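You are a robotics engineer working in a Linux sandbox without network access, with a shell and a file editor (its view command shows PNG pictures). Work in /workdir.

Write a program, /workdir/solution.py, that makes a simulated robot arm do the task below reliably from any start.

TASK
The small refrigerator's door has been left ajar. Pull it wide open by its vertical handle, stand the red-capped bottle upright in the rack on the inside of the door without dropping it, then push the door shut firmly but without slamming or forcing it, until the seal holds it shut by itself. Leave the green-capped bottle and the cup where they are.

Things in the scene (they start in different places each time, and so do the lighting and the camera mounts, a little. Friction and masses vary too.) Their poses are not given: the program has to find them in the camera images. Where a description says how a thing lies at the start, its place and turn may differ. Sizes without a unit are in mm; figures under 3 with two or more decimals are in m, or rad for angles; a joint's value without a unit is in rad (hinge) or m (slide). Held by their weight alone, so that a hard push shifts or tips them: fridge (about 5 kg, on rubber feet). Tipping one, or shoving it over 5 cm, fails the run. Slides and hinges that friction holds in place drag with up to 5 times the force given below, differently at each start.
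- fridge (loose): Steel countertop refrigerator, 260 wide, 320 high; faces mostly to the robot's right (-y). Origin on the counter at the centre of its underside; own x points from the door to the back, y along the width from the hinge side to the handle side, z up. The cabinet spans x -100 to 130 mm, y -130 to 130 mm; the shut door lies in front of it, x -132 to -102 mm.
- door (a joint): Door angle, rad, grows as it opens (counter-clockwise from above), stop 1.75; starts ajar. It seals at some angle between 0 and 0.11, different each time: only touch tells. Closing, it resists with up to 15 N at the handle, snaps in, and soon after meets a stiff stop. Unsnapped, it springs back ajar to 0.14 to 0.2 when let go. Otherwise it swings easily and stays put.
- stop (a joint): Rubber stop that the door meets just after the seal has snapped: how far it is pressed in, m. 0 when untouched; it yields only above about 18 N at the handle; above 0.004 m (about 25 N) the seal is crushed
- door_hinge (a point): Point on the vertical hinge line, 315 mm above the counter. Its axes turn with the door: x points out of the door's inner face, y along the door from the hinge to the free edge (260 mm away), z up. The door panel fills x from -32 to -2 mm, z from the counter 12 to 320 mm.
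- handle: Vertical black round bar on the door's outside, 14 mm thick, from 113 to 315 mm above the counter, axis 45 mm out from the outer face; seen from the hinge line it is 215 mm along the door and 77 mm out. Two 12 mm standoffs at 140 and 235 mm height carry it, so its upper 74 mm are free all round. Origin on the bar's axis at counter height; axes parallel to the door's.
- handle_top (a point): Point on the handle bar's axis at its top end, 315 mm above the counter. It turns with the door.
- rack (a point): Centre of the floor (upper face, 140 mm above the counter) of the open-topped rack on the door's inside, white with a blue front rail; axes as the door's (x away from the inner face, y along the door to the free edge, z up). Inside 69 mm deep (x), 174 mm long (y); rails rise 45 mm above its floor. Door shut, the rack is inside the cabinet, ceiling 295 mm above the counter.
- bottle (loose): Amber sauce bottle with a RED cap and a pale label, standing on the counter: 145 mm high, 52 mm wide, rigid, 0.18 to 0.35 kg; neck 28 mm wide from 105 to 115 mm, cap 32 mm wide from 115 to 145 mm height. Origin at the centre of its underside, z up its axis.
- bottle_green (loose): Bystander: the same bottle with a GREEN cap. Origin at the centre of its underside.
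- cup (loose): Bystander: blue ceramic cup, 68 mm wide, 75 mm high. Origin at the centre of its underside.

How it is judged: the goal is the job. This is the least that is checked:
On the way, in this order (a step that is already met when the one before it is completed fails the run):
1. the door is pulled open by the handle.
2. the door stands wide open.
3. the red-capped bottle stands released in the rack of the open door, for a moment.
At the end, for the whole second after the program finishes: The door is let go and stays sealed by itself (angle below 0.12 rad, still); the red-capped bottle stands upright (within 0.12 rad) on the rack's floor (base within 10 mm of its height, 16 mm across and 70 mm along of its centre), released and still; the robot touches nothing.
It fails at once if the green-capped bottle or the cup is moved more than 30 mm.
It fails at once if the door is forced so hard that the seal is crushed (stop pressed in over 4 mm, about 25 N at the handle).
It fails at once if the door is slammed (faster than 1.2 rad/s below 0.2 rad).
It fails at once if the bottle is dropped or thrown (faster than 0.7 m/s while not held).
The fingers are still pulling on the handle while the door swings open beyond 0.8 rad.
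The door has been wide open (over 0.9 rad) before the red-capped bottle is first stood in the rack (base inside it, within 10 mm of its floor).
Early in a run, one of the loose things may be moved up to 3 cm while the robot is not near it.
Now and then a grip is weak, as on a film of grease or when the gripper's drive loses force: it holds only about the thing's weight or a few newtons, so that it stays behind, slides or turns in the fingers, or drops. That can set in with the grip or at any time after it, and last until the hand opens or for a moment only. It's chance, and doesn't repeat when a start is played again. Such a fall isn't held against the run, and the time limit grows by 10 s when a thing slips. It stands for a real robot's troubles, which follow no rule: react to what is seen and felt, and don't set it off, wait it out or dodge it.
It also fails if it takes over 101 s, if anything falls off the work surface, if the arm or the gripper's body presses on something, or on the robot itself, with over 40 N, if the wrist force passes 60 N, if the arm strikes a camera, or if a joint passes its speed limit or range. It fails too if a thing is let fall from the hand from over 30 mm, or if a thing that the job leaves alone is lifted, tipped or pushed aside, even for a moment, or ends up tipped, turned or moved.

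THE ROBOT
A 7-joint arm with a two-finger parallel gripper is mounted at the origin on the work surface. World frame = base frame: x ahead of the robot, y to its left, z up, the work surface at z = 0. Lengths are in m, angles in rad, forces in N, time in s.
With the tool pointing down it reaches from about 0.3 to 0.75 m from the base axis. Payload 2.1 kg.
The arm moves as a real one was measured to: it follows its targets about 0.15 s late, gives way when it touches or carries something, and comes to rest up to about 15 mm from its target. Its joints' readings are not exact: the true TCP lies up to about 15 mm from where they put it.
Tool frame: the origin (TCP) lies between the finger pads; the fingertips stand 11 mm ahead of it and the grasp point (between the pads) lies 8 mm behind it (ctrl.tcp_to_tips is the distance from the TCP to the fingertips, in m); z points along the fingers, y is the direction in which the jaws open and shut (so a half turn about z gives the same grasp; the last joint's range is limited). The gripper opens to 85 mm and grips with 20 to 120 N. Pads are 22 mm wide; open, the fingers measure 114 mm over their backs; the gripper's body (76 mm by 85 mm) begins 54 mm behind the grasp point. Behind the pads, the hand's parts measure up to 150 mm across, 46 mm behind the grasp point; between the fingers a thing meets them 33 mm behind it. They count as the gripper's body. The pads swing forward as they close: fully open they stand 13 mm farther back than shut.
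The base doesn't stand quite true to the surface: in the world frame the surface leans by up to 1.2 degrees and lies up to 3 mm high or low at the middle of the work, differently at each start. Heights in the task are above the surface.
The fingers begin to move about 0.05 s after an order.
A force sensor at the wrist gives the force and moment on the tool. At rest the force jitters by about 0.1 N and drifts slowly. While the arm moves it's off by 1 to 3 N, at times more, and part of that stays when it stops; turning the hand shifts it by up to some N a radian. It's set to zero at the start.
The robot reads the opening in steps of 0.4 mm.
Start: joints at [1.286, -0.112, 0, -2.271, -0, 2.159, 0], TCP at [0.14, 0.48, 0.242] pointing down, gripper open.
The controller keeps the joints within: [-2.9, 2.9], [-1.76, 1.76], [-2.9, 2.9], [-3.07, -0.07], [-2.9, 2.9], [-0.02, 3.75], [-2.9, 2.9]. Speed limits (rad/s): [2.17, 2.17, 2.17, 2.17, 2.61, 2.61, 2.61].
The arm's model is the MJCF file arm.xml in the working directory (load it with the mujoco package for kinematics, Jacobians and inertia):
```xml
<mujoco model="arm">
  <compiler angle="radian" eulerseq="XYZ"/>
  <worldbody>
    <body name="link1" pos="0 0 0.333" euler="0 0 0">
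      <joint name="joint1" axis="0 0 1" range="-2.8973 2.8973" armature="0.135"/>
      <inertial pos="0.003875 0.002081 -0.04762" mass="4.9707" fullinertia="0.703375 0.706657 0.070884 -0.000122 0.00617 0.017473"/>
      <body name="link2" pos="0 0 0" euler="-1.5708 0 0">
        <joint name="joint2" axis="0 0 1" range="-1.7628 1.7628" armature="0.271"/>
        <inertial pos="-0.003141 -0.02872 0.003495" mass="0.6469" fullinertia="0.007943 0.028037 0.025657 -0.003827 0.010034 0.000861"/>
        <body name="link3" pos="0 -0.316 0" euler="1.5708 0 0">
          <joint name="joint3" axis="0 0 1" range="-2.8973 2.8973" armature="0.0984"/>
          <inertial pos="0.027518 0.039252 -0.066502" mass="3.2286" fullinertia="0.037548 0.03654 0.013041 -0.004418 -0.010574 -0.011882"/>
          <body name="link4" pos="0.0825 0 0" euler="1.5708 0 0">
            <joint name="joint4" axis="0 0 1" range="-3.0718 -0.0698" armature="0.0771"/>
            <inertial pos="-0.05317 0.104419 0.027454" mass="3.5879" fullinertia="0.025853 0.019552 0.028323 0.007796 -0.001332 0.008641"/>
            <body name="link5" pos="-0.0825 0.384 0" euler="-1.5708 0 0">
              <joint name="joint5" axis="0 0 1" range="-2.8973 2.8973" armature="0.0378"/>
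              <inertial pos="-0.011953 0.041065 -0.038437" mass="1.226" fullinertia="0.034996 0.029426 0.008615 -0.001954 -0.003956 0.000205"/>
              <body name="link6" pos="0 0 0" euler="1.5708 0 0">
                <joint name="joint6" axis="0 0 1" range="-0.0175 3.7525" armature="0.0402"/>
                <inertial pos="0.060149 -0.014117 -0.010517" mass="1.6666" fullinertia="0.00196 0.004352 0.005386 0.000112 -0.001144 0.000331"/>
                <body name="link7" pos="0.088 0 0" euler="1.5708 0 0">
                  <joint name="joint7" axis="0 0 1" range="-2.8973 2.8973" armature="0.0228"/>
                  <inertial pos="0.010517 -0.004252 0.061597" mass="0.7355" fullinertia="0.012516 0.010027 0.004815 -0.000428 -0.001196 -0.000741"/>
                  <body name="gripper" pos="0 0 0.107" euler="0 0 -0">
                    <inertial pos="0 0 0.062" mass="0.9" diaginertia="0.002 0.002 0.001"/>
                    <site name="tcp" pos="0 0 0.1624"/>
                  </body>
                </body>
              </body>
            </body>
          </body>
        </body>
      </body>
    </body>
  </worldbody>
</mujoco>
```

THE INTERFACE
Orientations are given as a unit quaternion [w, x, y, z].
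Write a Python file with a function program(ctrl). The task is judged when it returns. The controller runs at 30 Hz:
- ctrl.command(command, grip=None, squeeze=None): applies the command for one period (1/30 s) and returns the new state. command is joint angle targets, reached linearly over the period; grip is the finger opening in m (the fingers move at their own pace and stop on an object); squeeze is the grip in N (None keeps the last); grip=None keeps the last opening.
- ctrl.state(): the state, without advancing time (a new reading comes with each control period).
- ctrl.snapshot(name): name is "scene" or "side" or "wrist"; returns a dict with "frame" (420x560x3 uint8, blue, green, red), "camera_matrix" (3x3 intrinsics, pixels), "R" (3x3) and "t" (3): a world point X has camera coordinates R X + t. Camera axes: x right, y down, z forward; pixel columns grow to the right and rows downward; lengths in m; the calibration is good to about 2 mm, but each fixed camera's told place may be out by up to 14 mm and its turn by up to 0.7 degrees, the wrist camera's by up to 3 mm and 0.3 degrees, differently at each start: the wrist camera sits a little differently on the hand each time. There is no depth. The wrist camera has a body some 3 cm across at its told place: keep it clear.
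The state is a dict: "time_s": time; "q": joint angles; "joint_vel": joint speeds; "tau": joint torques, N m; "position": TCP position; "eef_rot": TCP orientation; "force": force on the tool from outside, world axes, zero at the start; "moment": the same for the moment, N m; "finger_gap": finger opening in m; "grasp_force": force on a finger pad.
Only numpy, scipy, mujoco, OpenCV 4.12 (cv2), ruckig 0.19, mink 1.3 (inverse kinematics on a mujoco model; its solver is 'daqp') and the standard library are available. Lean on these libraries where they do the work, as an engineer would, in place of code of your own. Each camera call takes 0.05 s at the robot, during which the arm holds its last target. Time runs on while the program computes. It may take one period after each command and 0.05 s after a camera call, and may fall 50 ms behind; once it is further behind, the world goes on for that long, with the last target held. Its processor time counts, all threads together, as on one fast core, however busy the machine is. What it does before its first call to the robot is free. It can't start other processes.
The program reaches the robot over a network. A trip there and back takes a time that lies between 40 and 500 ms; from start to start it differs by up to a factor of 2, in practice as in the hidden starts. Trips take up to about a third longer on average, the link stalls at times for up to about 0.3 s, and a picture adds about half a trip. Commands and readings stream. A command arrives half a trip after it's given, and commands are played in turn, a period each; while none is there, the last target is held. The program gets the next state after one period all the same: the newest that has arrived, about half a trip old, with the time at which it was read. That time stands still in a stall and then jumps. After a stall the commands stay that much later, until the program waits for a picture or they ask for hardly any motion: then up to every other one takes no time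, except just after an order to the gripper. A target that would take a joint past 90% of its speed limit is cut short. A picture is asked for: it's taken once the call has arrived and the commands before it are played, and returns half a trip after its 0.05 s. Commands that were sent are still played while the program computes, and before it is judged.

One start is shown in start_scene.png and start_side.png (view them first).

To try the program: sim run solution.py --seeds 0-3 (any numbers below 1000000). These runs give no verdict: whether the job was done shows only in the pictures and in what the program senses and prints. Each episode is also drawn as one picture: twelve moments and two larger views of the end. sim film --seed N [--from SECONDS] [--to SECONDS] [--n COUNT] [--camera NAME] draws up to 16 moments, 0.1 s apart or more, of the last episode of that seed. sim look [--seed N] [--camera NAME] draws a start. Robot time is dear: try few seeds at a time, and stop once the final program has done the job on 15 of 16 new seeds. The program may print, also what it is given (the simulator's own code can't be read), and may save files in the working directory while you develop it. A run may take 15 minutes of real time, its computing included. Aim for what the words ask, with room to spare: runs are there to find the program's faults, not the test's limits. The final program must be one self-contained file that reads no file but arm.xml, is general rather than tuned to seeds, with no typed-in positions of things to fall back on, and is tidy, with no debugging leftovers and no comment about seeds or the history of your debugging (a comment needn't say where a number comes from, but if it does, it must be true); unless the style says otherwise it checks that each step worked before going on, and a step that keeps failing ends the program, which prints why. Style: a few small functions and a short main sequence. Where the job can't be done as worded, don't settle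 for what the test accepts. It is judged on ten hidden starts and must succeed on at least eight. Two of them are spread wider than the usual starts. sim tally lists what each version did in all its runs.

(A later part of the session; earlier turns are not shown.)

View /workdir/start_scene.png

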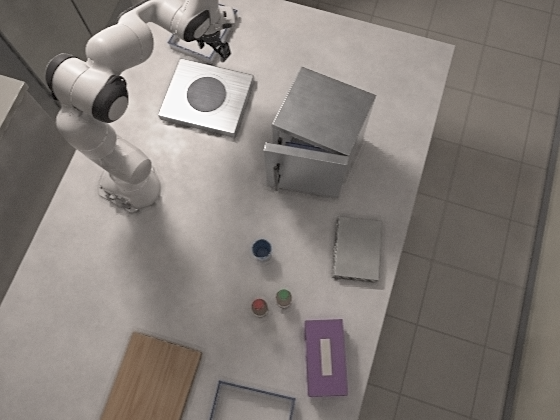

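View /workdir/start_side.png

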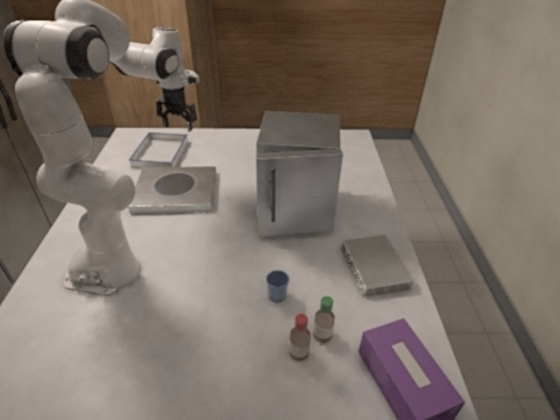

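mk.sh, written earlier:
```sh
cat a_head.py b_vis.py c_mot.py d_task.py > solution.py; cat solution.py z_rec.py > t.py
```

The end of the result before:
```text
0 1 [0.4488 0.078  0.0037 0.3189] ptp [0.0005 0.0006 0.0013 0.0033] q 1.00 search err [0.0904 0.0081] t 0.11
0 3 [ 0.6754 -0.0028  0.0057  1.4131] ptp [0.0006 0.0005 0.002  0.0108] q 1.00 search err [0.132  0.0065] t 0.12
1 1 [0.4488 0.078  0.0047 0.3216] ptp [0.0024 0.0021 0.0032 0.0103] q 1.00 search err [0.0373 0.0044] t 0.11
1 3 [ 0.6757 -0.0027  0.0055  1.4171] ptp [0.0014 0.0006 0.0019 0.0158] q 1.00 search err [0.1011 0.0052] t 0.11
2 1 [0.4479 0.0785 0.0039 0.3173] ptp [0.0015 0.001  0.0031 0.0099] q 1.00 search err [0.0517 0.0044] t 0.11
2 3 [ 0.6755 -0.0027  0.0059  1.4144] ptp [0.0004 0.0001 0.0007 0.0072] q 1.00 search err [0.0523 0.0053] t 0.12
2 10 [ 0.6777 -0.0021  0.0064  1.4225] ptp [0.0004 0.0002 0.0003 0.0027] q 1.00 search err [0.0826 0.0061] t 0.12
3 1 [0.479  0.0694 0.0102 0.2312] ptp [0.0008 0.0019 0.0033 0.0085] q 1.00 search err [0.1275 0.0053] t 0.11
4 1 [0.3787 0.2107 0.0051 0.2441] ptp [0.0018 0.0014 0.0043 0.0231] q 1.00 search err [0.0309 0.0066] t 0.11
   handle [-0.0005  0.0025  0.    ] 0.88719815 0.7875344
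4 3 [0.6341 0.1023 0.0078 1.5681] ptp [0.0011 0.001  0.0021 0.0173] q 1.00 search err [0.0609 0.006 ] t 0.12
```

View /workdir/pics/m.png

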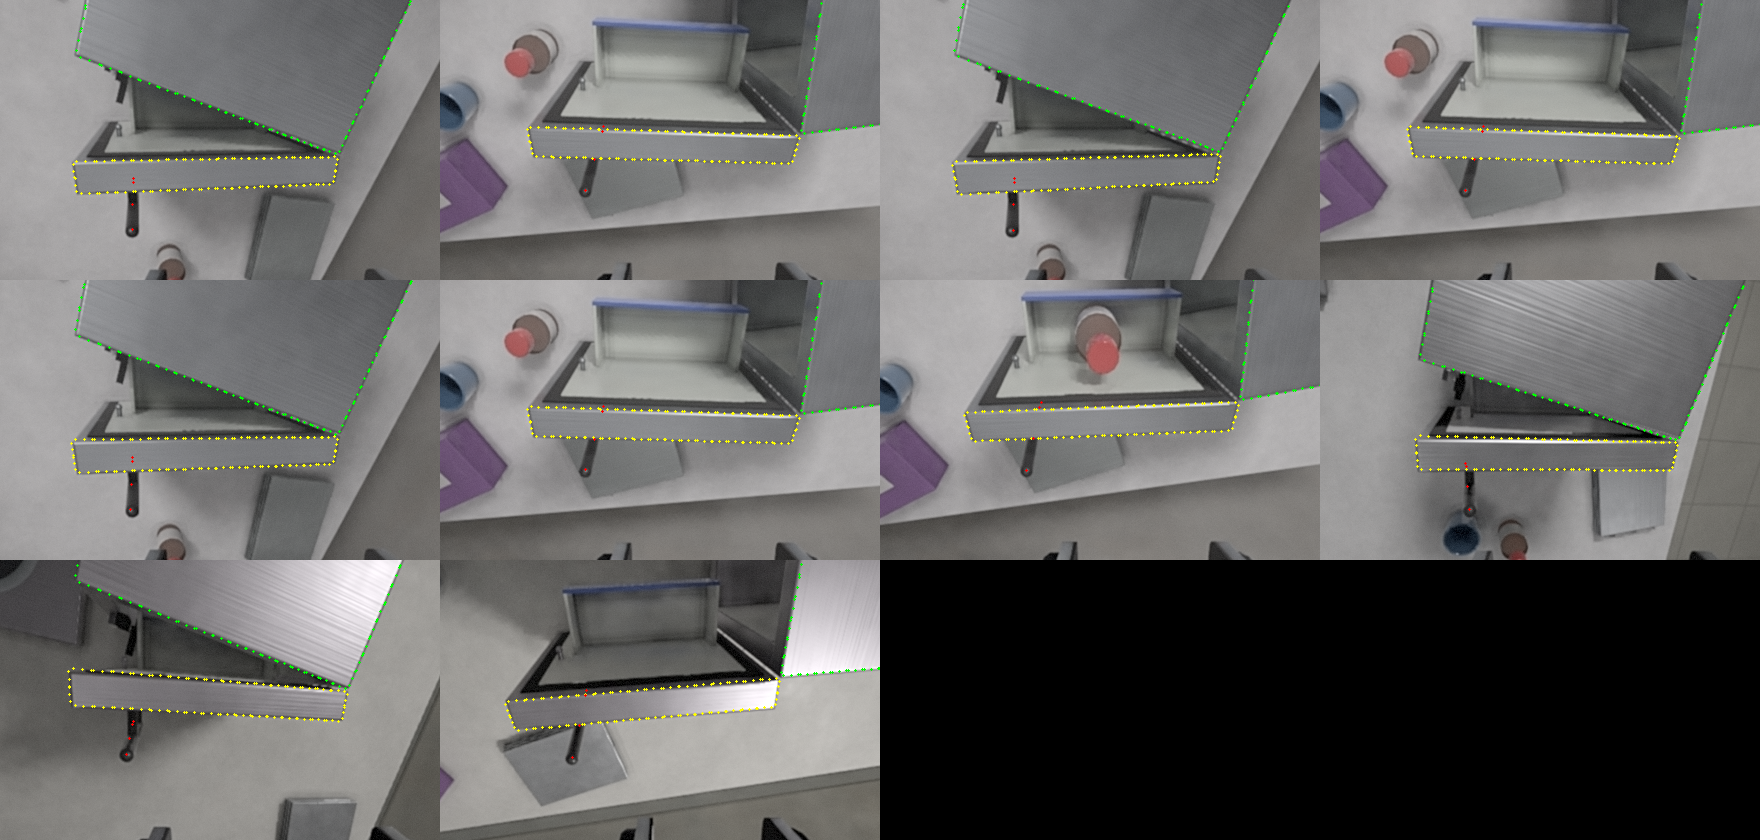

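```bash
cd /workdir; python - <<'E'
s=open('b_vis.py').read()
a=s.index("    outside, inside = (sample(view.grey"); b=s.index("def refine_fridge")
s=s[:a]+'''    rim = view.project(centres)[:, None] + radii[:, None, None] * ring
    gy, gx = (sample(slope, rim) for slope in np.gradient(view.grey))
    outward, sideways = gx * ring[:, 0] + gy * ring[:, 1], gy * ring[:, 0] - gx * ring[:, 1]
    return (np.maximum(outward - np.abs(sideways), 0) / (np.hypot(gx, gy) + 0.01)).mean(axis=1)


'''+s[b:]
s=s.replace("score += 60 * dark","score += 20 * dark").replace("if score.max() < 0.6:","if score.max() < 0.35:")
open('b_vis.py','w').write(s)
E
python reg.py 0; python - <<'E'
exec(open('dev.py').read())
L=load(-1); m=[m for m in L['marks'] if m[0]=='handle'][0]; v=V(L['shots'][m[2]][1])
cv2.imwrite('pics/m.png',cv2.resize(v.frame[200:310,270:380],None,fx=6,fy=6,interpolation=cv2.INTER_CUBIC))
E
```

View /workdir/pics/m.png

```text
0 1 [0.4483 0.0781 0.004  0.3186] ptp [0.0015 0.0008 0.0027 0.0046] q 1.00 search err [0.0541 0.0081] t 0.12
0 3 [ 0.6756 -0.0026  0.0055  1.4159] ptp [0.0014 0.0006 0.0017 0.0084] q 1.00 search err [0.0592 0.0065] t 0.12
1 1 [0.4479 0.0778 0.0042 0.3213] ptp [0.0006 0.0009 0.0018 0.0043] q 1.00 search err [0.0304 0.004 ] t 0.11
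1 3 [ 0.6757 -0.0027  0.0058  1.4174] ptp [0.0011 0.0004 0.0003 0.0076] q 1.00 search err [0.0439 0.0073] t 0.12
2 1 [0.4483 0.0777 0.0041 0.322 ] ptp [0.0008 0.0006 0.0033 0.0043] q 1.00 search err [0.0579 0.0044] t 0.11
2 3 [ 0.6755 -0.0026  0.0054  1.4181] ptp [0.0002 0.0001 0.0004 0.0088] q 1.00 search err [0.0521 0.0058] t 0.12
2 10 [ 0.6777 -0.002   0.006   1.4242] ptp [0.0012 0.0006 0.0017 0.008 ] q 1.00 search err [0.0843 0.0064] t 0.12
3 1 [0.4822 0.0677 0.0053 0.2356] ptp [0.0119 0.0035 0.0172 0.0073] q 0.94 search err [0.1239 0.0088] t 0.12
4 1 [0.3786 0.2108 0.0054 0.2478] ptp [0.0012 0.0023 0.0041 0.0144] q 1.00 search err [0.0309 0.0046] t 0.12
   handle [-0.003 -0.017  0.   ] 0.5804655237882892 0.3758071231298821
4 3 [0.6345 0.1023 0.0073 1.5723] ptp [0.0015 0.0005 0.0028 0.0106] q 1.00 search err [0.0355 0.0071] t 0.12
```

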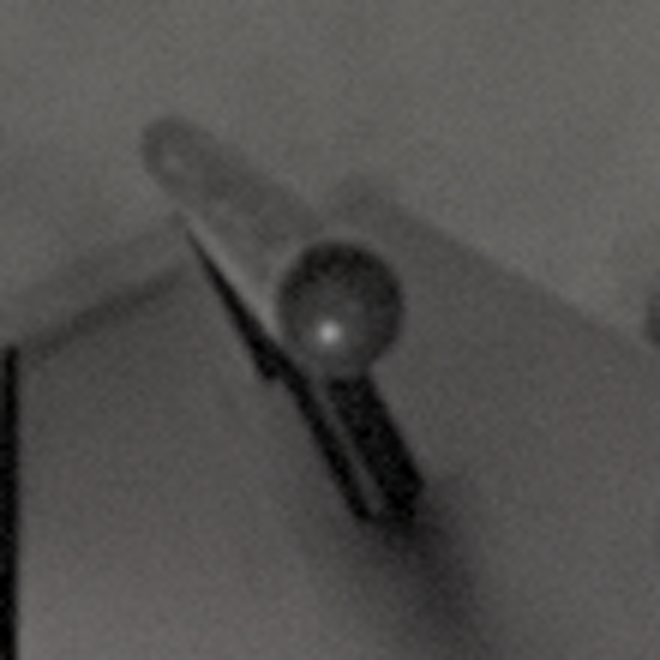

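```bash
cd /workdir; python - <<'E'
s=open('b_vis.py').read()
a=s.index("    plan, clear = (cv2.warp"); b=s.index("    yaws, angles = np.arange")
s=s[:a]+'''    plan, clear = (cv2.warpPerspective(image, to_pixel * [0.5, 0.5, 1], (4 * half + 1,) * 2,  # in half cells
                                       flags=cv2.INTER_LINEAR | cv2.WARP_INVERSE_MAP)
                   for image in (view.grey, view.clear))
    clear = cv2.erode(clear, np.ones((5, 5)))[::2, ::2] > 0
    gy, gx = np.gradient(plan)

    def outline_score(box, yaw):
        c, s = np.float32([np.cos(yaw), np.sin(yaw)])
        across = np.abs(gy * c - gx * s) - 2 * np.abs(gx * c + gy * s), \\
            np.abs(gx * c + gy * s) - 2 * np.abs(gy * c - gx * s)
        score = 0
        for first, contrast in enumerate(across):
            stencil = np.zeros((2 * margin + 1,) * 2, np.uint8)
            for side in sides(box)[first::2]:
                ends = (np.array(side) @ rot_z(yaw).T)[:, :2] / cell + margin
                cv2.polylines(stencil, [np.int32(ends * 16)], False, 255, 1, cv2.LINE_AA, 4)
            contrast = np.maximum(cv2.dilate(contrast, np.ones((3, 3)))[::2, ::2], 0)
            edges = np.where(clear, np.tanh(contrast / 0.03), np.float32(0.4))
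            score = score + cv2.matchTemplate(edges, np.float32(stencil) / 255, cv2.TM_CCORR)
        return cv2.dilate(score, np.ones((2, 2)), anchor=(0, 0))

'''+s[b:]
s=s.replace("radii = view.K[0, 0] * HANDLE_WIDTH / 2 /","radii = view.K[0, 0] * 0.47 * HANDLE_WIDTH /")
s=s.replace("np.maximum(outward - np.abs(sideways), 0)","np.maximum(np.maximum(outward, -0.5 * outward) - np.abs(sideways), 0)")
a=s.index("    fridge, _ = fit_outlines"); b=s.index("def measure_handle")
s=s[:a]+'''    panel = outline_pieces(PANEL)
    fridge, fit = fit_outlines(view, fridge, (12, 8, 5))
    for span, reaches in ((0.2, (7, 4)), (0.05, (4, 3))):
        doors = [replace(fridge, angle=fridge.angle + turn) for turn in np.arange(-span, span, 0.005)]
        contrast = edge_profiles(view, view.project(np.array([door.on_door(panel) for door in doors])), 1.5)[2]
        balls = np.array([door.handle + BALL for door in doors])[:, None] + 0.0015 * circle(6)
        score = np.tanh(contrast.max(axis=2) / 0.03).mean(axis=1)
        score += 0.3 * ball_score(view, balls.reshape(-1, 3)).reshape(len(doors), -1).max(axis=1)
        fridge, fit = fit_outlines(view, doors[score.argmax()], reaches)
    return fridge, fit


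'''+s[b:]
s=s.replace('''    score = ball_score(view, fridge.handle + BALL + shifts)
    if score.max() < 0.35:
        raise Failure("the handle is not where it was expected")
    return fridge.handle + shifts[score.argmax()]
''','''    score = ball_score(view, fridge.handle + BALL + shifts) - 8 * np.linalg.norm(shifts, axis=1)
    return fridge.handle + shifts[score.argmax()] * (score.max() > 0.35)
''').replace('from the ball at its top in a close picture."""','from the ball at its top in a close picture; unchanged if that is unclear."""')
open('b_vis.py','w').write(s)
E
python reg.py 0; python - <<'E'
exec(open('dev.py').read())
for fn in sorted(glob.glob('data/p*.pkl')):
    d=pickle.load(open(fn,'rb')); v=V(d['scene'],'scene'); t=time.process_time()
    f=search_fridge(v,np.array([.6,.25,0]),0.25,(np.pi/2-.6,np.pi/2+.6),(.1,.7))
    print(f,time.process_time()-t)
E
```

```text
0 1 [0.4481 0.0776 0.0039 0.322 ] ptp [0.0007 0.0011 0.0017 0.0058] q 1.00 search err [0.0219 0.0047] t 0.15
0 3 [ 0.6763 -0.0025  0.0054  1.4175] ptp [0.0003 0.0001 0.0008 0.0082] q 1.00 search err [0.038  0.0084] t 0.15
1 1 [0.4482 0.0774 0.004  0.3235] ptp [0.0011 0.0005 0.0017 0.006 ] q 1.00 search err [0.021  0.0057] t 0.14
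1 3 [ 0.675  -0.0037  0.0073  1.4245] ptp [0.0065 0.0055 0.0112 0.0111] q 0.94 search err [0.0565 0.0107] t 0.14
2 1 [0.4483 0.0775 0.0042 0.3236] ptp [0.0012 0.0008 0.0017 0.0066] q 1.00 search err [0.0243 0.0069] t 0.14
2 3 [ 0.6757 -0.0026  0.0055  1.4177] ptp [0.0015 0.0005 0.0002 0.0056] q 1.00 search err [0.0265 0.0088] t 0.13
2 10 [ 0.6776 -0.0021  0.0057  1.426 ] ptp [0.0012 0.0006 0.0009 0.0078] q 1.00 search err [0.0353 0.0092] t 0.12
3 1 [0.4795 0.0683 0.0097 0.2342] ptp [0.0004 0.002  0.0019 0.0102] q 1.00 search err [0.0285 0.0072] t 0.13
4 1 [0.379  0.2109 0.0045 0.2448] ptp [0.0017 0.0016 0.0045 0.0269] q 1.00 search err [0.023  0.0076] t 0.15
   handle [-0.003 -0.017  0.   ] 0.6667238721349554 0.3866948989768482
4 3 [0.6351 0.1022 0.0072 1.5685] ptp [0.0011 0.0007 0.0023 0.0097] q 1.00 search err [0.036  0.0072] t 0.15
Fridge(hinge=array([0.604, 0.286, 0.   ]), yaw=np.float64(1.355796326794897), angle=np.float64(0.275)) 0.76582792
Fridge(hinge=array([0.628, 0.25 , 0.   ]), yaw=np.float64(1.6007963267948973), angle=np.float64(0.31000000000000005)) 0.6754739090000002
Fridge(hinge=array([0.672, 0.182, 0.   ]), yaw=np.float64(1.3907963267948968), angle=np.float64(0.24000000000000002)) 0.6026357199999999
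Fridge(hinge=array([0.584, 0.326, 0.   ]), yaw=np.float64(1.530796326794897), angle=np.float64(0.275)) 0.5838793200000003
Fridge(hinge=array([0.648, 0.214, 0.   ]), yaw=np.float64(1.425796326794897), angle=np.float64(0.24000000000000002)) 0.5516452200000002
Fridge(hinge=array([0.68 , 0.226, 0.   ]), yaw=np.float64(1.3907963267948968), angle=np.float64(0.275)) 0.54708266
Fridge(hinge=array([0.656, 0.33 , 0.   ]), yaw=np.float64(1.565796326794897), angle=np.float64(0.275)) 0.5532120799999998
Fridge(hinge=array([0.632, 0.234, 0.   ]), yaw=np.float64(1.4607963267948971), angle=np.float64(0.275)) 0.5602855390000006
Fridge(hinge=array([0.572, 0.282, 0.   ]), yaw=np.float64(1.425796326794897), angle=np.float64(0.24000000000000002)) 0.5477699100000004
Fridge(hinge=array([0.656, 0.322, 0.   ]), yaw=np.float64(1.565796326794897), angle=np.float64(0.31000000000000005)) 0.5769408899999995
Fridge(hinge=array([0.532, 0.35 , 0.   ]), yaw=np.float64(1.355796326794897), angle=np.float64(0.34500000000000003)) 0.5571902099999999
Fridge(hinge=array([0.648, 0.314, 0.   ]), yaw=np.float64(1.3907963267948968), angle=np.float64(0.24000000000000002)) 0.5638272900000008
```

```bash
cd /workdir; python - <<'E'
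s=open('b_vis.py').read()
s=s.replace('''    good = (weight > 0.4) & (np.abs(fit.fun[:len(weight)]) < 2 * weight)
    return Fridge(x[:3], *x[3:]), good[:len(panel)].mean()
''','''    return Fridge(x[:3], *x[3:])


def outline_match(view, runs):
    """From 0 to 1: how well the picture's edges bear out runs of points, as far as they are in view."""
    contrast = edge_profiles(view, view.project(runs), 1.0)[2].max(axis=-1)
    return np.tanh(contrast / 0.02).sum(axis=-1) / np.maximum((contrast > 0).sum(axis=-1), 10)
''').replace('''edges. Also returns the share of the door's that fit."""''','''edges, seeking these ever fewer pixels away."""''')
s=s.replace('''        fit = least_squares(misfit, x, loss="cauchy", f_scale=reach / 4, x_scale=0.01, xtol=1e-5)
        x = fit.x
''','''        x = least_squares(misfit, x, loss="cauchy", f_scale=reach / 4, x_scale=0.01, xtol=1e-4).x
''')
a=s.index("def refine_fridge"); b=s.index("def measure_handle")
s=s[:a]+'''def best_door_angle(view, fridge):
    """Try all nearby angles: the door's seal and the rack offer false edges that can trap a fit."""
    doors = [replace(fridge, angle=fridge.angle + turn) for turn in np.arange(-0.12, 0.12, 0.005)]
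    panel = outline_pieces(PANEL)
    balls = np.array([door.handle + BALL for door in doors])[:, None] + 0.0015 * circle(6)
    score = outline_match(view, np.array([door.on_door(panel) for door in doors]))
    score += 0.3 * ball_score(view, balls.reshape(-1, 3)).reshape(len(doors), -1).max(axis=1)
    return doors[score.argmax()]


def refine_fridge(view, rough):
    """The best of the fits started at three distances from the camera, and how well it matches."""
    def match(fridge):
        return (outline_match(view, fridge.on_door(outline_pieces(PANEL)))
                * outline_match(view, fridge.on_cabinet(outline_pieces(CABINET))))

    sight = rough.on_door([0, 0.13, TOP]) - view.eye
    fits = [fit_outlines(view, replace(rough, hinge=rough.hinge + share * sight), (10, 6))
            for share in (-0.035, 0, 0.035)]
    best = max((fit_outlines(view, best_door_angle(view, fit), (5, 3)) for fit in fits), key=match)
    return best, match(best)


'''+s[b:]
open('b_vis.py','w').write(s)
s=open('d_task.py').read()
s=s.replace("if fit > 0.75","if fit > 0.6")
open('d_task.py','w').write(s)
E
python reg.py 0; sh mk.sh; sim run t.py --seeds 2-3
```

```text
0 1 [0.4483 0.0782 0.0031 0.3179] ptp [0.0008 0.0003 0.0014 0.002 ] q 1.00 search err [0.0189 0.0045] t 0.18
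0 3 [ 0.6756 -0.0028  0.0058  1.421 ] ptp [0.0015 0.0011 0.0026 0.0062] q 1.00 search err [0.0396 0.0068] t 0.17
1 1 [0.4482 0.078  0.0034 0.319 ] ptp [0.0009 0.0004 0.0016 0.0021] q 1.00 search err [0.0218 0.0057] t 0.17
1 3 [ 0.6755 -0.0027  0.0056  1.4187] ptp [0.0015 0.001  0.0015 0.009 ] q 1.00 search err [0.0624 0.0141] t 0.16
2 1 [0.4484 0.0776 0.0038 0.3209] ptp [0.0007 0.0008 0.0029 0.0035] q 0.99 search err [0.0302 0.0079] t 0.17
2 3 [ 0.6754 -0.0028  0.0056  1.4175] ptp [0.0009 0.0004 0.0015 0.003 ] q 1.00 search err [0.0535 0.0064] t 0.16
2 10 [ 0.6782 -0.0017  0.0048  1.4267] ptp [0.0021 0.0016 0.0035 0.0089] q 1.00 search err [0.0327 0.0078] t 0.17
3 1 [0.479  0.0683 0.0092 0.2344] ptp [0.0015 0.0014 0.0025 0.0084] q 1.00 search err [0.0244 0.0076] t 0.17
4 1 [0.3789 0.2108 0.0062 0.2437] ptp [0.0011 0.0017 0.0072 0.0177] q 0.94 search err [0.0167 0.0065] t 0.18
   handle [-0.003 -0.017  0.   ] 0.6667238721349554 0.3866948989768482
4 3 [0.6348 0.1021 0.007  1.5725] ptp [0.0016 0.0008 0.0034 0.0076] q 1.00 search err [0.0414 0.0063] t 0.17
seed 2: ran (61.07 s, 1.09 s of it while the program computed)
  peaks (forces smoothed over 0.04 s; joint_speed as a share of its limit): {'wrist_N': 6.71, 'joint_speed': 0.73}
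  printed:
          fit 0.99 [691.7 150.7   8.3] 1.359
      4.4 s: the door stands at 0.238 rad
          handle [-0.5  0.   0. ]
          gripped 11.1917 [-1.4 -1.6 -0.7] [-1.8 -0.8  0.9]
          swung 14.625 [-0.4  4.7  2.7]
          fit 1.00 [689.3 153.7   9.1] 1.392
     19.3 s: the door stands at 1.481 rad
          bottle [ 565.2 -104.     1.5] -7.6
          picked 28.075 [  33.1   -0.  -130.5] 0.71 [-0.5 -0.   1.5]
          rack [ 34. 122. 140.]
          touch 38.1917 [-0.1 -0.2 -5.5] [-0.8 -0.2 -0.1]
          fit 1.00 [689.4 154.5   8. ] 1.388
     41.3 s: the door stands at 1.493 rad
          bottle [621.4  38.3 159.2] 11.2
          in rack True [ 30.3 128.4 140. ]
     41.3 s: the bottle stands in the rack
          handle [-2.5  1.   0. ]
          gripped 48.5167 [-1.   0.8 -1.3] [-0.1  0.9 -1. ]
          swung 51.95 [-5.9 -1.4  2. ]
     54.7 s: the seal snapped in at 8.5 N
          fit 0.99 [691.  152.5   9.8] 1.373
     59.2 s: the door stands at 0.069 rad
     59.2 s: done: the door is sealed with the bottle inside
    data/r1799222734963535874.pkl
seed 3: ran (60.2 s, 1.19 s of it while the program computed)
  peaks (forces smoothed over 0.04 s; joint_speed as a share of its limit): {'wrist_N': 8.95, 'joint_speed': 0.73}
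  printed:
          fit 0.95 [577.7 324.1   2.7] 1.517
      4.0 s: the door stands at 0.228 rad
          handle [-2.  -3.5  0. ]
          gripped 10.5667 [-0.3 -1.5 -1.1] [-3.3 -0.3  0.5]
          swung 13.9667 [0.2 3.2 4.4]
          fit 1.00 [572.7 321.4   5.2] 1.505
     18.5 s: the door stands at 1.526 rad
          bottle [ 531.6 -298.6   -5.1] -10.3
          picked 27.6833 [  33.2   -0.  -130.5] 0.28 [-0.4 -0.6  1. ]
          rack [ 32.5 122.  140. ]
          touch 38.4333 [ 1.2  0.3 -1.3] [-0.3 -0.3 -2.1]
          fit 1.00 [573.1 321.6   5.6] 1.506
     41.2 s: the door stands at 1.524 rad
          bottle [525.3 192.2 158.7] 13.1
          in rack True [ 27.7 131.6 140. ]
     41.2 s: the bottle stands in the rack
          handle [-1.5  1.5  0. ]
          gripped 47.6917 [-0.7  0.9 -0. ] [-1.4 -0.1  0.6]
          swung 51.1833 [-2.7 -0.3 -2.9]
     54.1 s: the seal snapped in at 8.9 N
          fit 0.97 [579.6 324.2   4.5] 1.562
     58.5 s: the door stands at -0.005 rad
     58.5 s: done: the door is sealed with the bottle inside
    data/r1799222734236056038.pkl
seed 2 drawn, picture: /workdir/pics/film_21_2.png
seed 3 drawn, picture: /workdir/pics/film_21_3.png
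2 run
```

View /workdir/pics/film_21_2.png

```bash
cd /workdir; python -c "
exec(open('dev.py').read());sheet(load(-2),cols=4,out='pics/a.png');sheet(load(-1),cols=4,out='pics/b.png')
cv2.imwrite('pics/m.png',np.vstack([cv2.imread('pics/a.png'),cv2.imread('pics/b.png')]))"
```

View /workdir/pics/m.png

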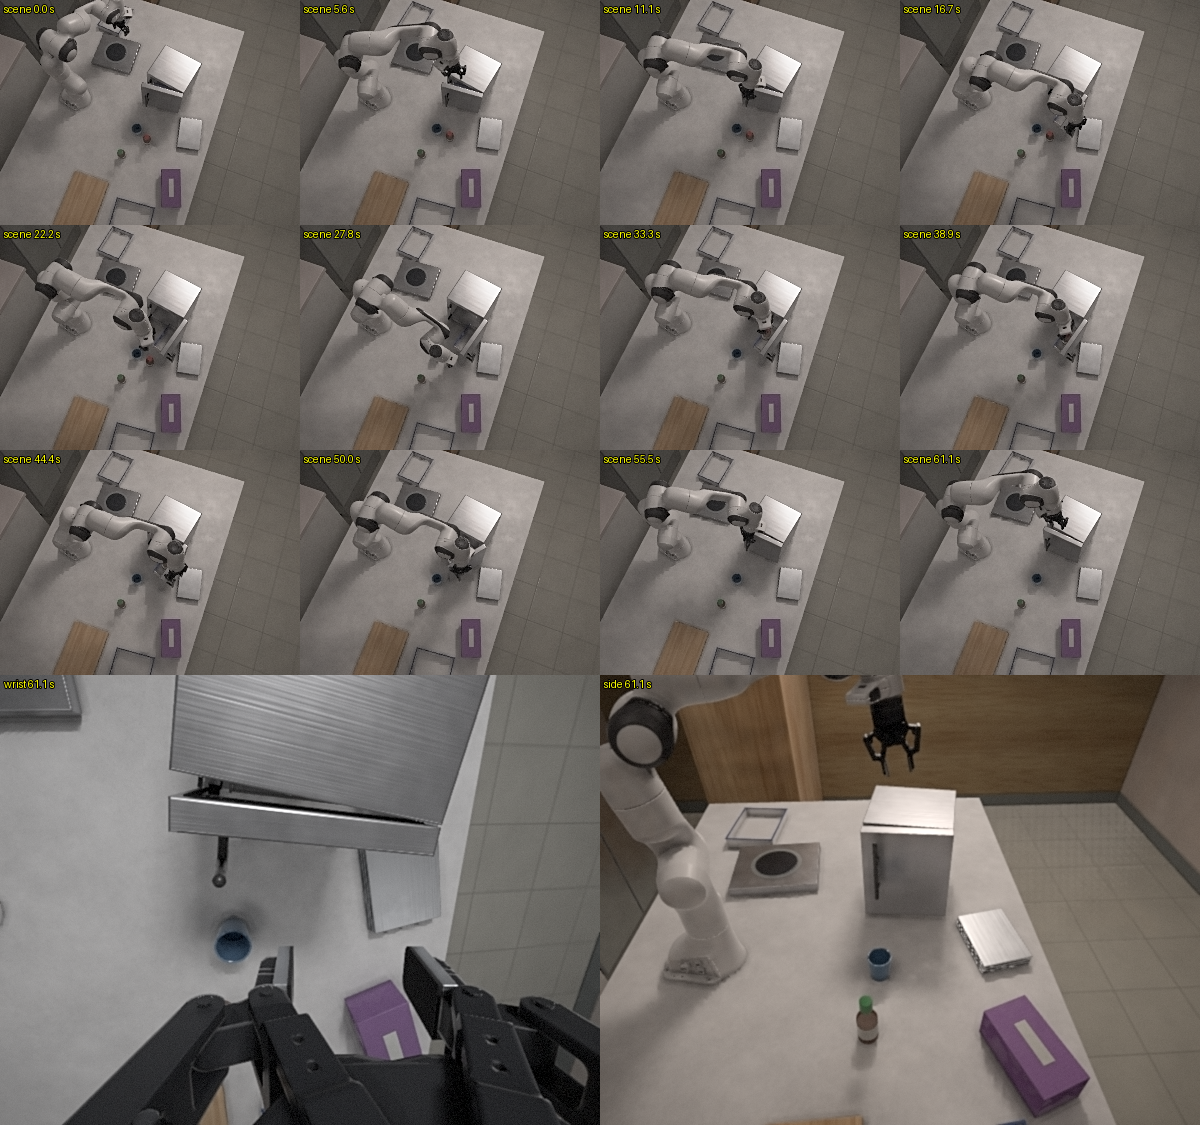

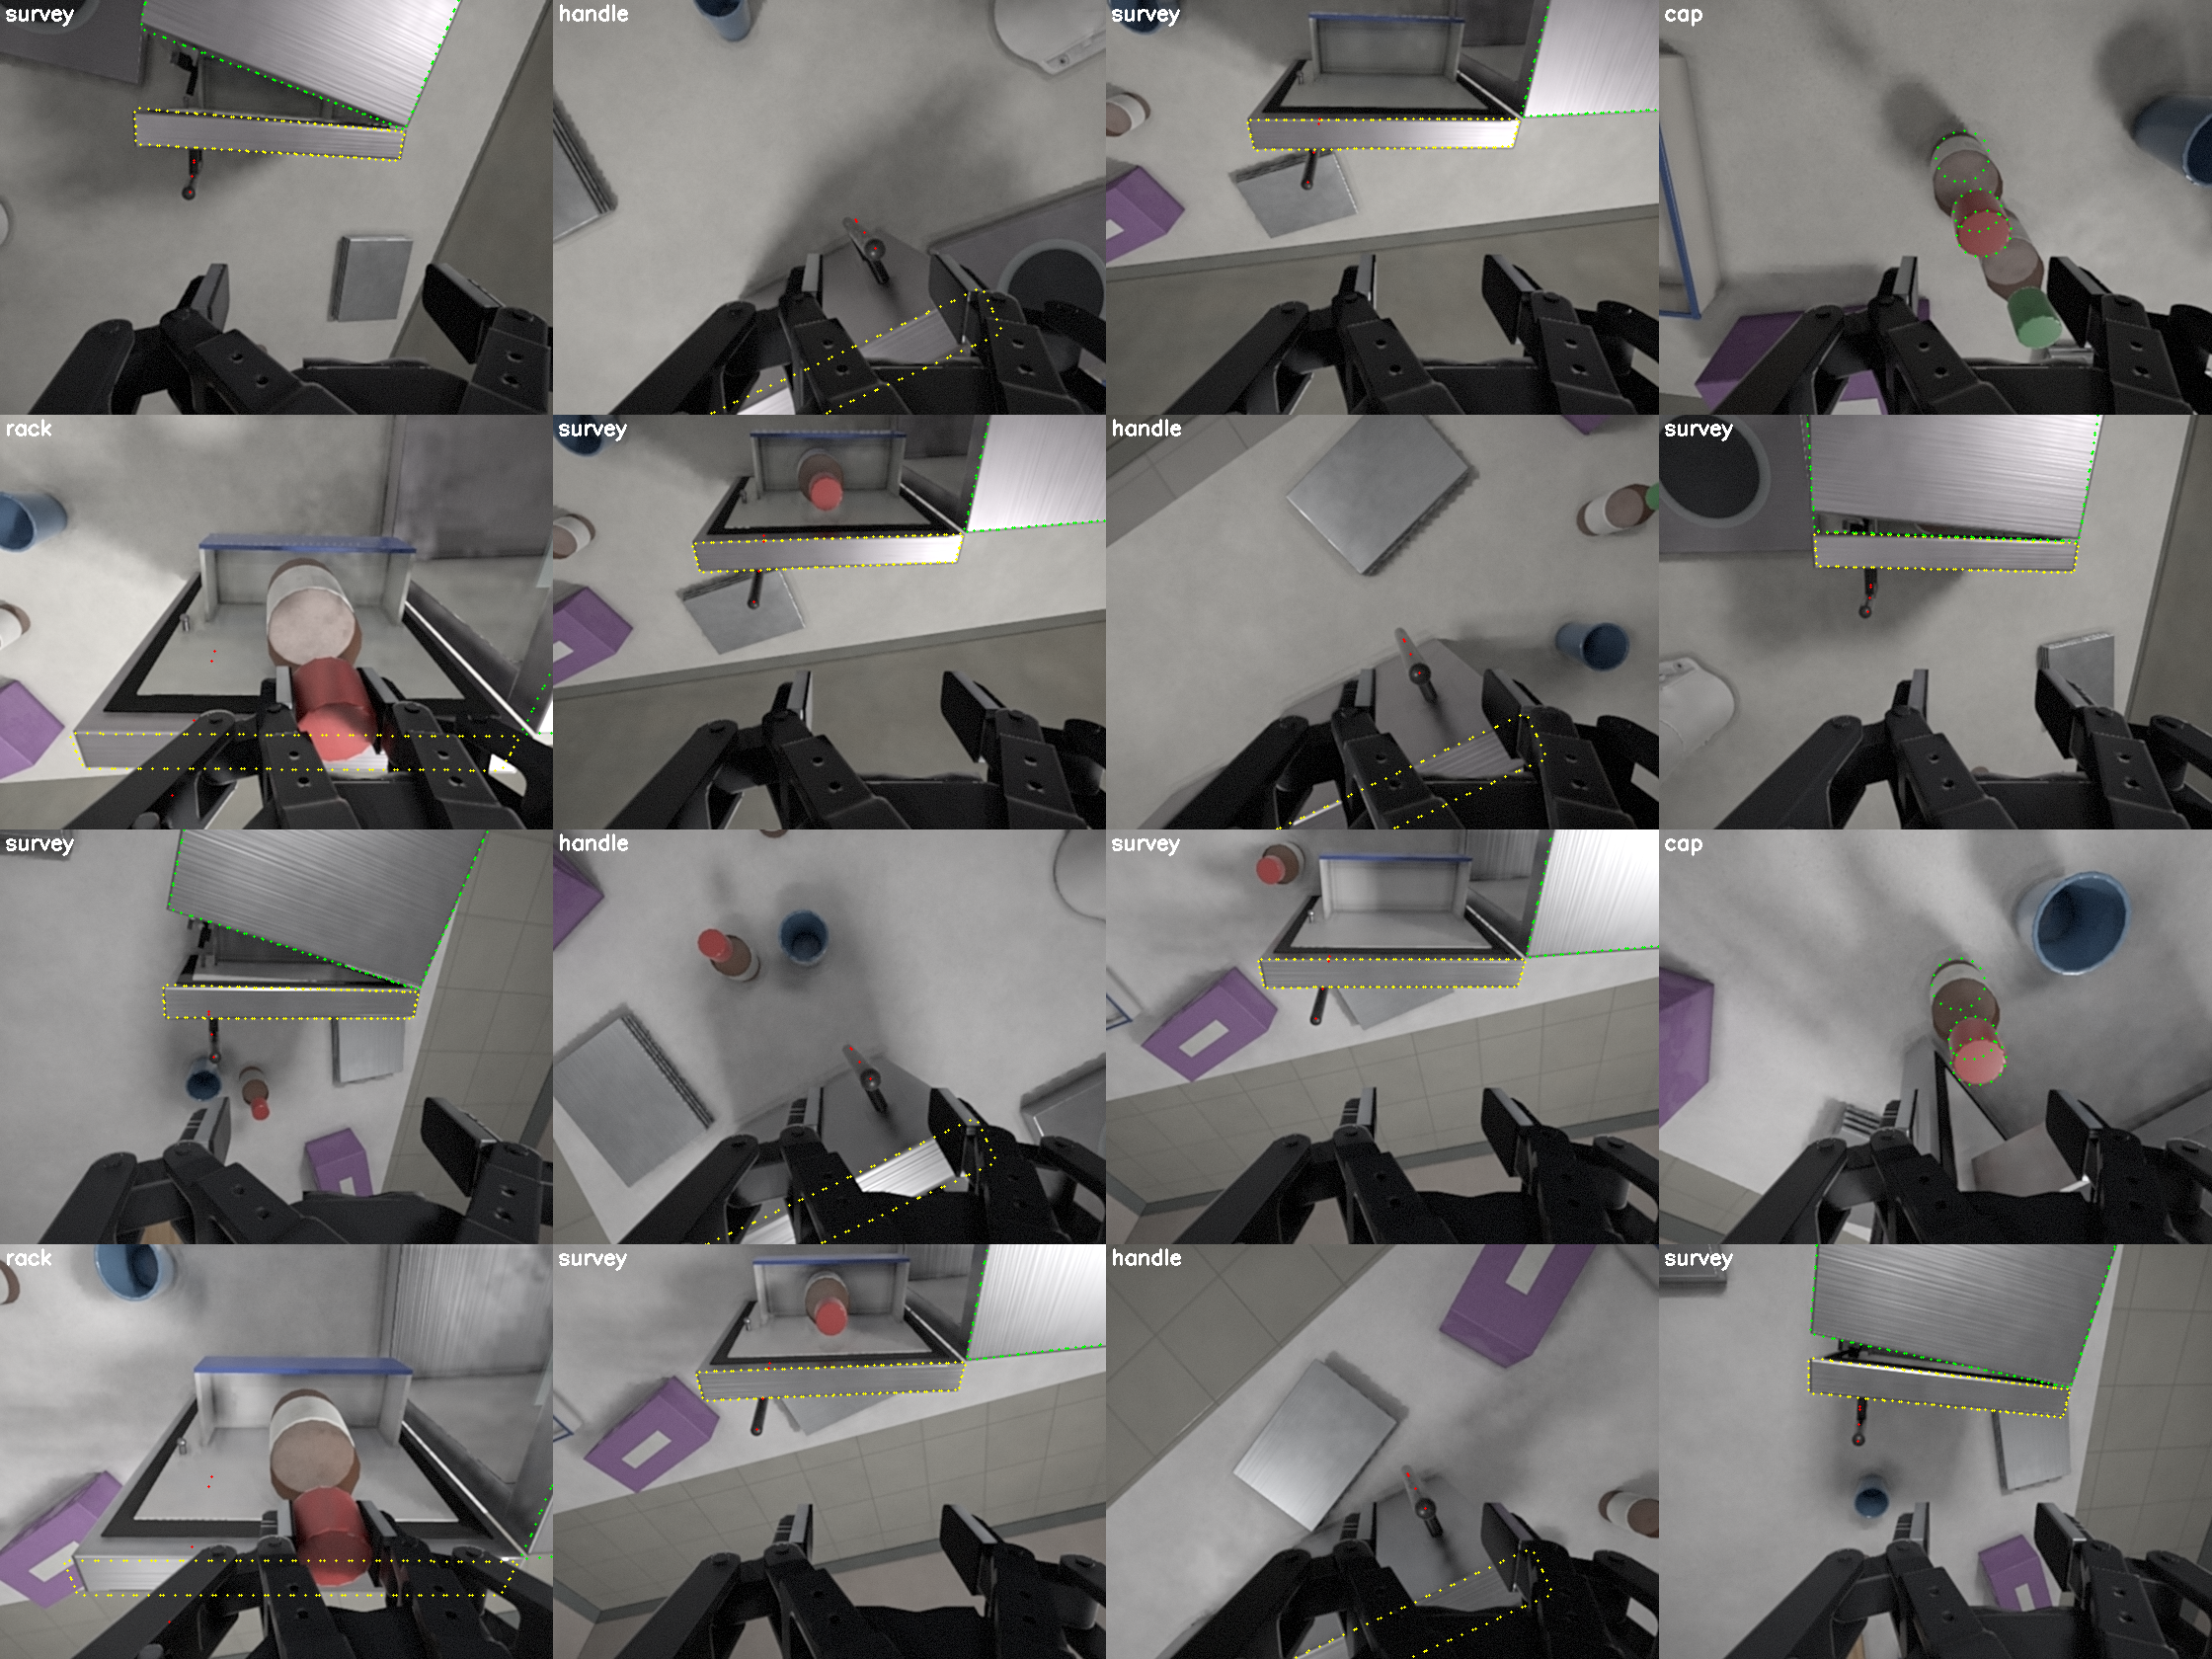

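```bash
cd /workdir; python - <<'E'
s=open('d_task.py').read()
a=s.index("def survey"); b=s.index("def handle_pose")
s=s[:a]+'''def look_at_door(arm, fridge):
    """A picture from behind the door's top, with the cabinet's front face out of sight."""
    target = fridge.on_door([0, 0.13, TOP])
    pose = hand_pose(target, max(fridge.door_yaw - np.pi, -1.6), 0.13 + 0.14 * np.cos(fridge.angle))
    pose[3:5] += 0.25 * target[:2] / np.linalg.norm(target[:2])  # tilting outward adds reach
    pose[:3] -= hand_axes(pose) @ (CAMERA_ON_HAND + 0.33 * UP)
    arm.move(pose)
    return arm.look()


def survey(arm, fridge):
    """Measure the hinge and the door angle anew, and return the picture."""
    view = look_at_door(arm, fridge)
    found = measure_fridge(view, fridge, spread=0.025, twist=0.001)
    fridge.hinge, fridge.angle = found.hinge, found.door_yaw - fridge.yaw
    report(arm, f"the door stands at {fridge.angle:.3f} rad")
    return view


'''+s[b:]
s=s.replace('''    survey(arm, fridge, spread=0.08)
    return fridge
''','''    return measure_fridge(look_at_door(arm, fridge), fridge, spread=0.08, twist=0.09)
''')
a=s.index("def stands_in_rack"); b=s.index("def stow_bottle")
s=s[:a]+'''def stands_in_rack(view, fridge):
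    try:
        foot = measure_bottle(view, fridge.hinge[2] + RACK[2])
    except Failure:
        return False
    return np.all(np.abs(fridge.from_door(foot) - RACK)[:2] < [0.025, 0.07])


'''+s[b:]
open('d_task.py','w').write(s)
s=open('b_vis.py').read()
s=s.replace("def measure_handle",'''def measure_fridge(view, guess, spread, twist):
    """The fridge in a close picture, within `spread` (m) and `twist` (rad) of a guess, or else further off."""
    for spread, doubt in ((spread, 0.18), (0.1, 0.6)):
        rough = search_fridge(view, guess.hinge, spread, (guess.yaw - twist, guess.yaw + twist),
                              (max(guess.angle - doubt, -0.02), guess.angle + doubt))
        found, match = refine_fridge(view, rough)
        if match > 0.7:
            return found
    raise Failure("the fridge's door cannot be made out")


def measure_handle''')
s=s.replace(".max(axis=0) + 0.3",".max(axis=0)").replace("if abs(fit.x[2] - ground) > 0.025 or np.sqrt(np.mean(fit.fun ** 2)) > 2:","if abs(fit.x[2] - ground) > 0.035:")
open('b_vis.py','w').write(s)
E
sh mk.sh; cat > mock.py <<'E'
import numpy as np, mujoco, io, contextlib, solution as S, sys
from scipy.spatial.transform import Rotation
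from dataclasses import replace
m=mujoco.MjModel.from_xml_path('arm.xml'); d=mujoco.MjData(m)
class C:
    def __init__(s): s.q=np.array([1.286,-.112,0,-2.271,0,2.159,0]); s.t=0; s.Q=[]; s.gap=.085; s.w=.013
    def state(s):
        d.qpos=s.q; mujoco.mj_kinematics(m,d)
        return dict(time_s=s.t,q=s.q,joint_vel=0*s.q,position=d.site_xpos[0].copy(),eef_rot=Rotation.from_matrix(d.site_xmat[0].reshape(3,3)).as_quat(scalar_first=True),force=np.zeros(3),moment=np.zeros(3),finger_gap=s.gap,grasp_force=50.)
    def command(s,q,grip=None,squeeze=None):
        s.q=np.array(q); s.t+=1/30; s.Q.append(s.q)
        if grip is not None: s.gap=max(grip,.031 if d.site_xpos[0][2]<.2 else .013)
        return s.state()
S.View=lambda c,n:n
rng=np.random.default_rng(1); bad=0; lo=np.full(7,9.); hi=-lo; vm=np.zeros(7)
for i in range(int(sys.argv[1])):
    yaw=np.pi/2+rng.uniform(-.35,.2); F=S.Fridge(np.array([rng.uniform(.5,.73),rng.uniform(.13,.38),0]),yaw,rng.uniform(.18,.42))
    while 1:
        red=np.array([rng.uniform(.34,.69),rng.uniform(-.43,.05),0]); a=rng.uniform(0,6.28); green=red+rng.uniform(.075,.2)*np.array([np.cos(a),np.sin(a),0])
        if min(np.linalg.norm(x-F.hinge) for x in (red,green))>.305 and np.linalg.norm(red)<.76: break
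    S.search_fridge=lambda *a:replace(F); S.measure_fridge=lambda v,g,**k:replace(g,angle=max(g.angle,0))
    S.measure_handle=lambda v,f:f.handle; S.locate_cap=lambda v,c,g=0:red if c=='red' else green
    S.measure_bottle=lambda v,g:red; S.measure_rack=lambda v,f:f.on_door(S.RACK); S.stands_in_rack=lambda v,f:True
    c=C(); o=io.StringIO()
    with contextlib.redirect_stdout(o): S.program(c)
    Q=np.array(c.Q); lo=np.minimum(lo,Q.min(0)); hi=np.maximum(hi,Q.max(0)); vm=np.maximum(vm,np.abs(np.diff(Q,axis=0)).max(0)*30)
    t=[l for l in o.getvalue().splitlines() if 'reach' in l or 'room' in l or 'stopped' in l]
    if t: bad+=1; print(F.hinge.round(2),round(yaw-np.pi/2,2),round(F.angle,2),red.round(2),green.round(2),t[:2])
print(bad,lo.round(2),hi.round(2),vm.round(2))
E
python mock.py 120
```

```text
[0.72 0.26 0.  ] -0.26 0.21 [ 0.56 -0.06  0.  ] [ 0.41 -0.18  0.  ] [' 41.1 s: stopped: the door would not open']
[0.62 0.24 0.  ] -0.33 0.19 [ 0.63 -0.19  0.  ] [ 0.47 -0.2   0.  ] [' 40.7 s: stopped: the door would not open']
[0.69 0.31 0.  ] -0.03 0.27 [ 0.5  -0.25  0.  ] [ 0.57 -0.19  0.  ] [' 41.5 s: stopped: the door would not open']
[0.73 0.32 0.  ] -0.24 0.27 [ 0.56 -0.25  0.  ] [ 0.46 -0.15  0.  ] [' 41.0 s: stopped: the door would not open']
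[0.61 0.37 0.  ] -0.34 0.25 [ 0.6  -0.22  0.  ] [ 0.65 -0.04  0.  ] [' 40.5 s: stopped: the door would not open']
[0.57 0.38 0.  ] -0.34 0.24 [ 0.64 -0.14  0.  ] [ 0.69 -0.28  0.  ] [' 40.7 s: stopped: the door would not open']
[0.56 0.2  0.  ] -0.21 0.2 [ 0.6  -0.12  0.  ] [ 0.54 -0.17  0.  ] [' 41.1 s: stopped: the door would not open']
[0.66 0.17 0.  ] -0.11 0.27 [ 0.35 -0.39  0.  ] [ 0.37 -0.27  0.  ] [' 41.5 s: stopped: the door would not open']
[0.7  0.21 0.  ] -0.1 0.19 [ 0.63 -0.4   0.  ] [ 0.79 -0.29  0.  ] [' 41.6 s: stopped: the door would not open']
[0.63 0.15 0.  ] 0.01 0.19 [ 0.41 -0.36  0.  ] [ 0.49 -0.37  0.  ] [' 42.0 s: stopped: the door would not open']
[0.51 0.29 0.  ] -0.15 0.19 [ 0.36 -0.39  0.  ] [ 0.34 -0.25  0.  ] [' 41.2 s: stopped: the door would not open']
[0.64 0.18 0.  ] -0.25 0.24 [ 0.51 -0.18  0.  ] [ 0.37 -0.16  0.  ] [' 41.1 s: stopped: the door would not open']
[0.64 0.25 0.  ] -0.14 0.19 [ 0.63 -0.41  0.  ] [ 0.71 -0.56  0.  ] [' 41.4 s: stopped: the door would not open']
[0.58 0.37 0.  ] -0.13 0.22 [ 0.55 -0.41  0.  ] [ 0.64 -0.36  0.  ] [' 41.2 s: stopped: the door would not open']
[0.63 0.27 0.  ] -0.27 0.21 [ 0.59 -0.16  0.  ] [ 0.42 -0.07  0.  ] [' 40.9 s: stopped: the door would not open']
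[0.68 0.14 0.  ] -0.19 0.22 [ 0.45 -0.17  0.  ] [ 0.33 -0.03  0.  ] [' 41.5 s: stopped: the door would not open']
[0.52 0.22 0.  ] -0.15 0.26 [ 0.59 -0.28  0.  ] [ 0.54 -0.41  0.  ] [' 41.0 s: stopped: the door would not open']
[0.61 0.33 0.  ] 0.05 0.27 [ 0.53 -0.25  0.  ] [ 0.66 -0.39  0.  ] [' 41.6 s: stopped: the door would not open']
[0.54 0.34 0.  ] -0.08 0.26 [ 0.58 -0.33  0.  ] [ 0.51 -0.23  0.  ] [' 41.2 s: stopped: the door would not open']
[0.7  0.31 0.  ] -0.22 0.23 [ 0.56 -0.04  0.  ] [ 0.65 -0.08  0.  ] [' 41.0 s: stopped: the door would not open']
[0.57 0.33 0.  ] -0.17 0.26 [ 0.6  -0.25  0.  ] [ 0.56 -0.13  0.  ] [' 41.0 s: stopped: the door would not open']
[0.67 0.15 0.  ] 0.04 0.21 [ 0.62 -0.27  0.  ] [ 0.57 -0.2   0.  ] [' 42.2 s: stopped: the door would not open']
[0.64 0.33 0.  ] -0.27 0.23 [ 0.44 -0.11  0.  ] [ 0.51 -0.15  0.  ] [' 40.8 s: stopped: the door would not open']
[0.53 0.37 0.  ] 0.07 0.34 [ 0.36 -0.03  0.  ] [ 0.54 -0.06  0.  ] [' 18.6 s: the hand cannot reach [ 0.36 -0.03  0.18]']
[0.69 0.28 0.  ] -0.28 0.23 [ 0.58 -0.37  0.  ] [ 0.51 -0.51  0.  ] [' 40.9 s: stopped: the door would not open']
[0.51 0.18 0.  ] -0.12 0.25 [ 0.35 -0.38  0.  ] [ 0.25 -0.39  0.  ] [' 41.2 s: stopped: the door would not open']
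[0.65 0.2  0.  ] -0.24 0.23 [ 0.47 -0.42  0.  ] [ 0.39 -0.39  0.  ] [' 41.0 s: stopped: the door would not open']
[0.55 0.21 0.  ] -0.22 0.21 [ 0.64 -0.28  0.  ] [ 0.81 -0.24  0.  ] [' 41.0 s: stopped: the door would not open']
[0.7  0.23 0.  ] -0.17 0.22 [ 0.34 -0.12  0.  ] [0.37 0.07 0.  ] [' 41.4 s: stopped: the door would not open']
[0.58 0.33 0.  ] -0.0 0.21 [ 0.5  -0.03  0.  ] [0.36 0.02 0.  ] [' 41.5 s: stopped: the door would not open']
[0.51 0.28 0.  ] -0.06 0.24 [ 0.36 -0.25  0.  ] [ 0.44 -0.34  0.  ] [' 41.3 s: stopped: the door would not open']
[0.51 0.25 0.  ] 0.01 0.22 [ 0.53 -0.25  0.  ] [ 0.53 -0.34  0.  ] [' 41.6 s: stopped: the door would not open']
32 [-0.86 -0.93 -0.   -2.98 -0.44  1.37 -2.75] [ 1.29  0.68  0.   -0.82  0.46  2.88  2.42] [0.85 0.93 0.02 1.1  0.45 0.79 1.9 ]
```

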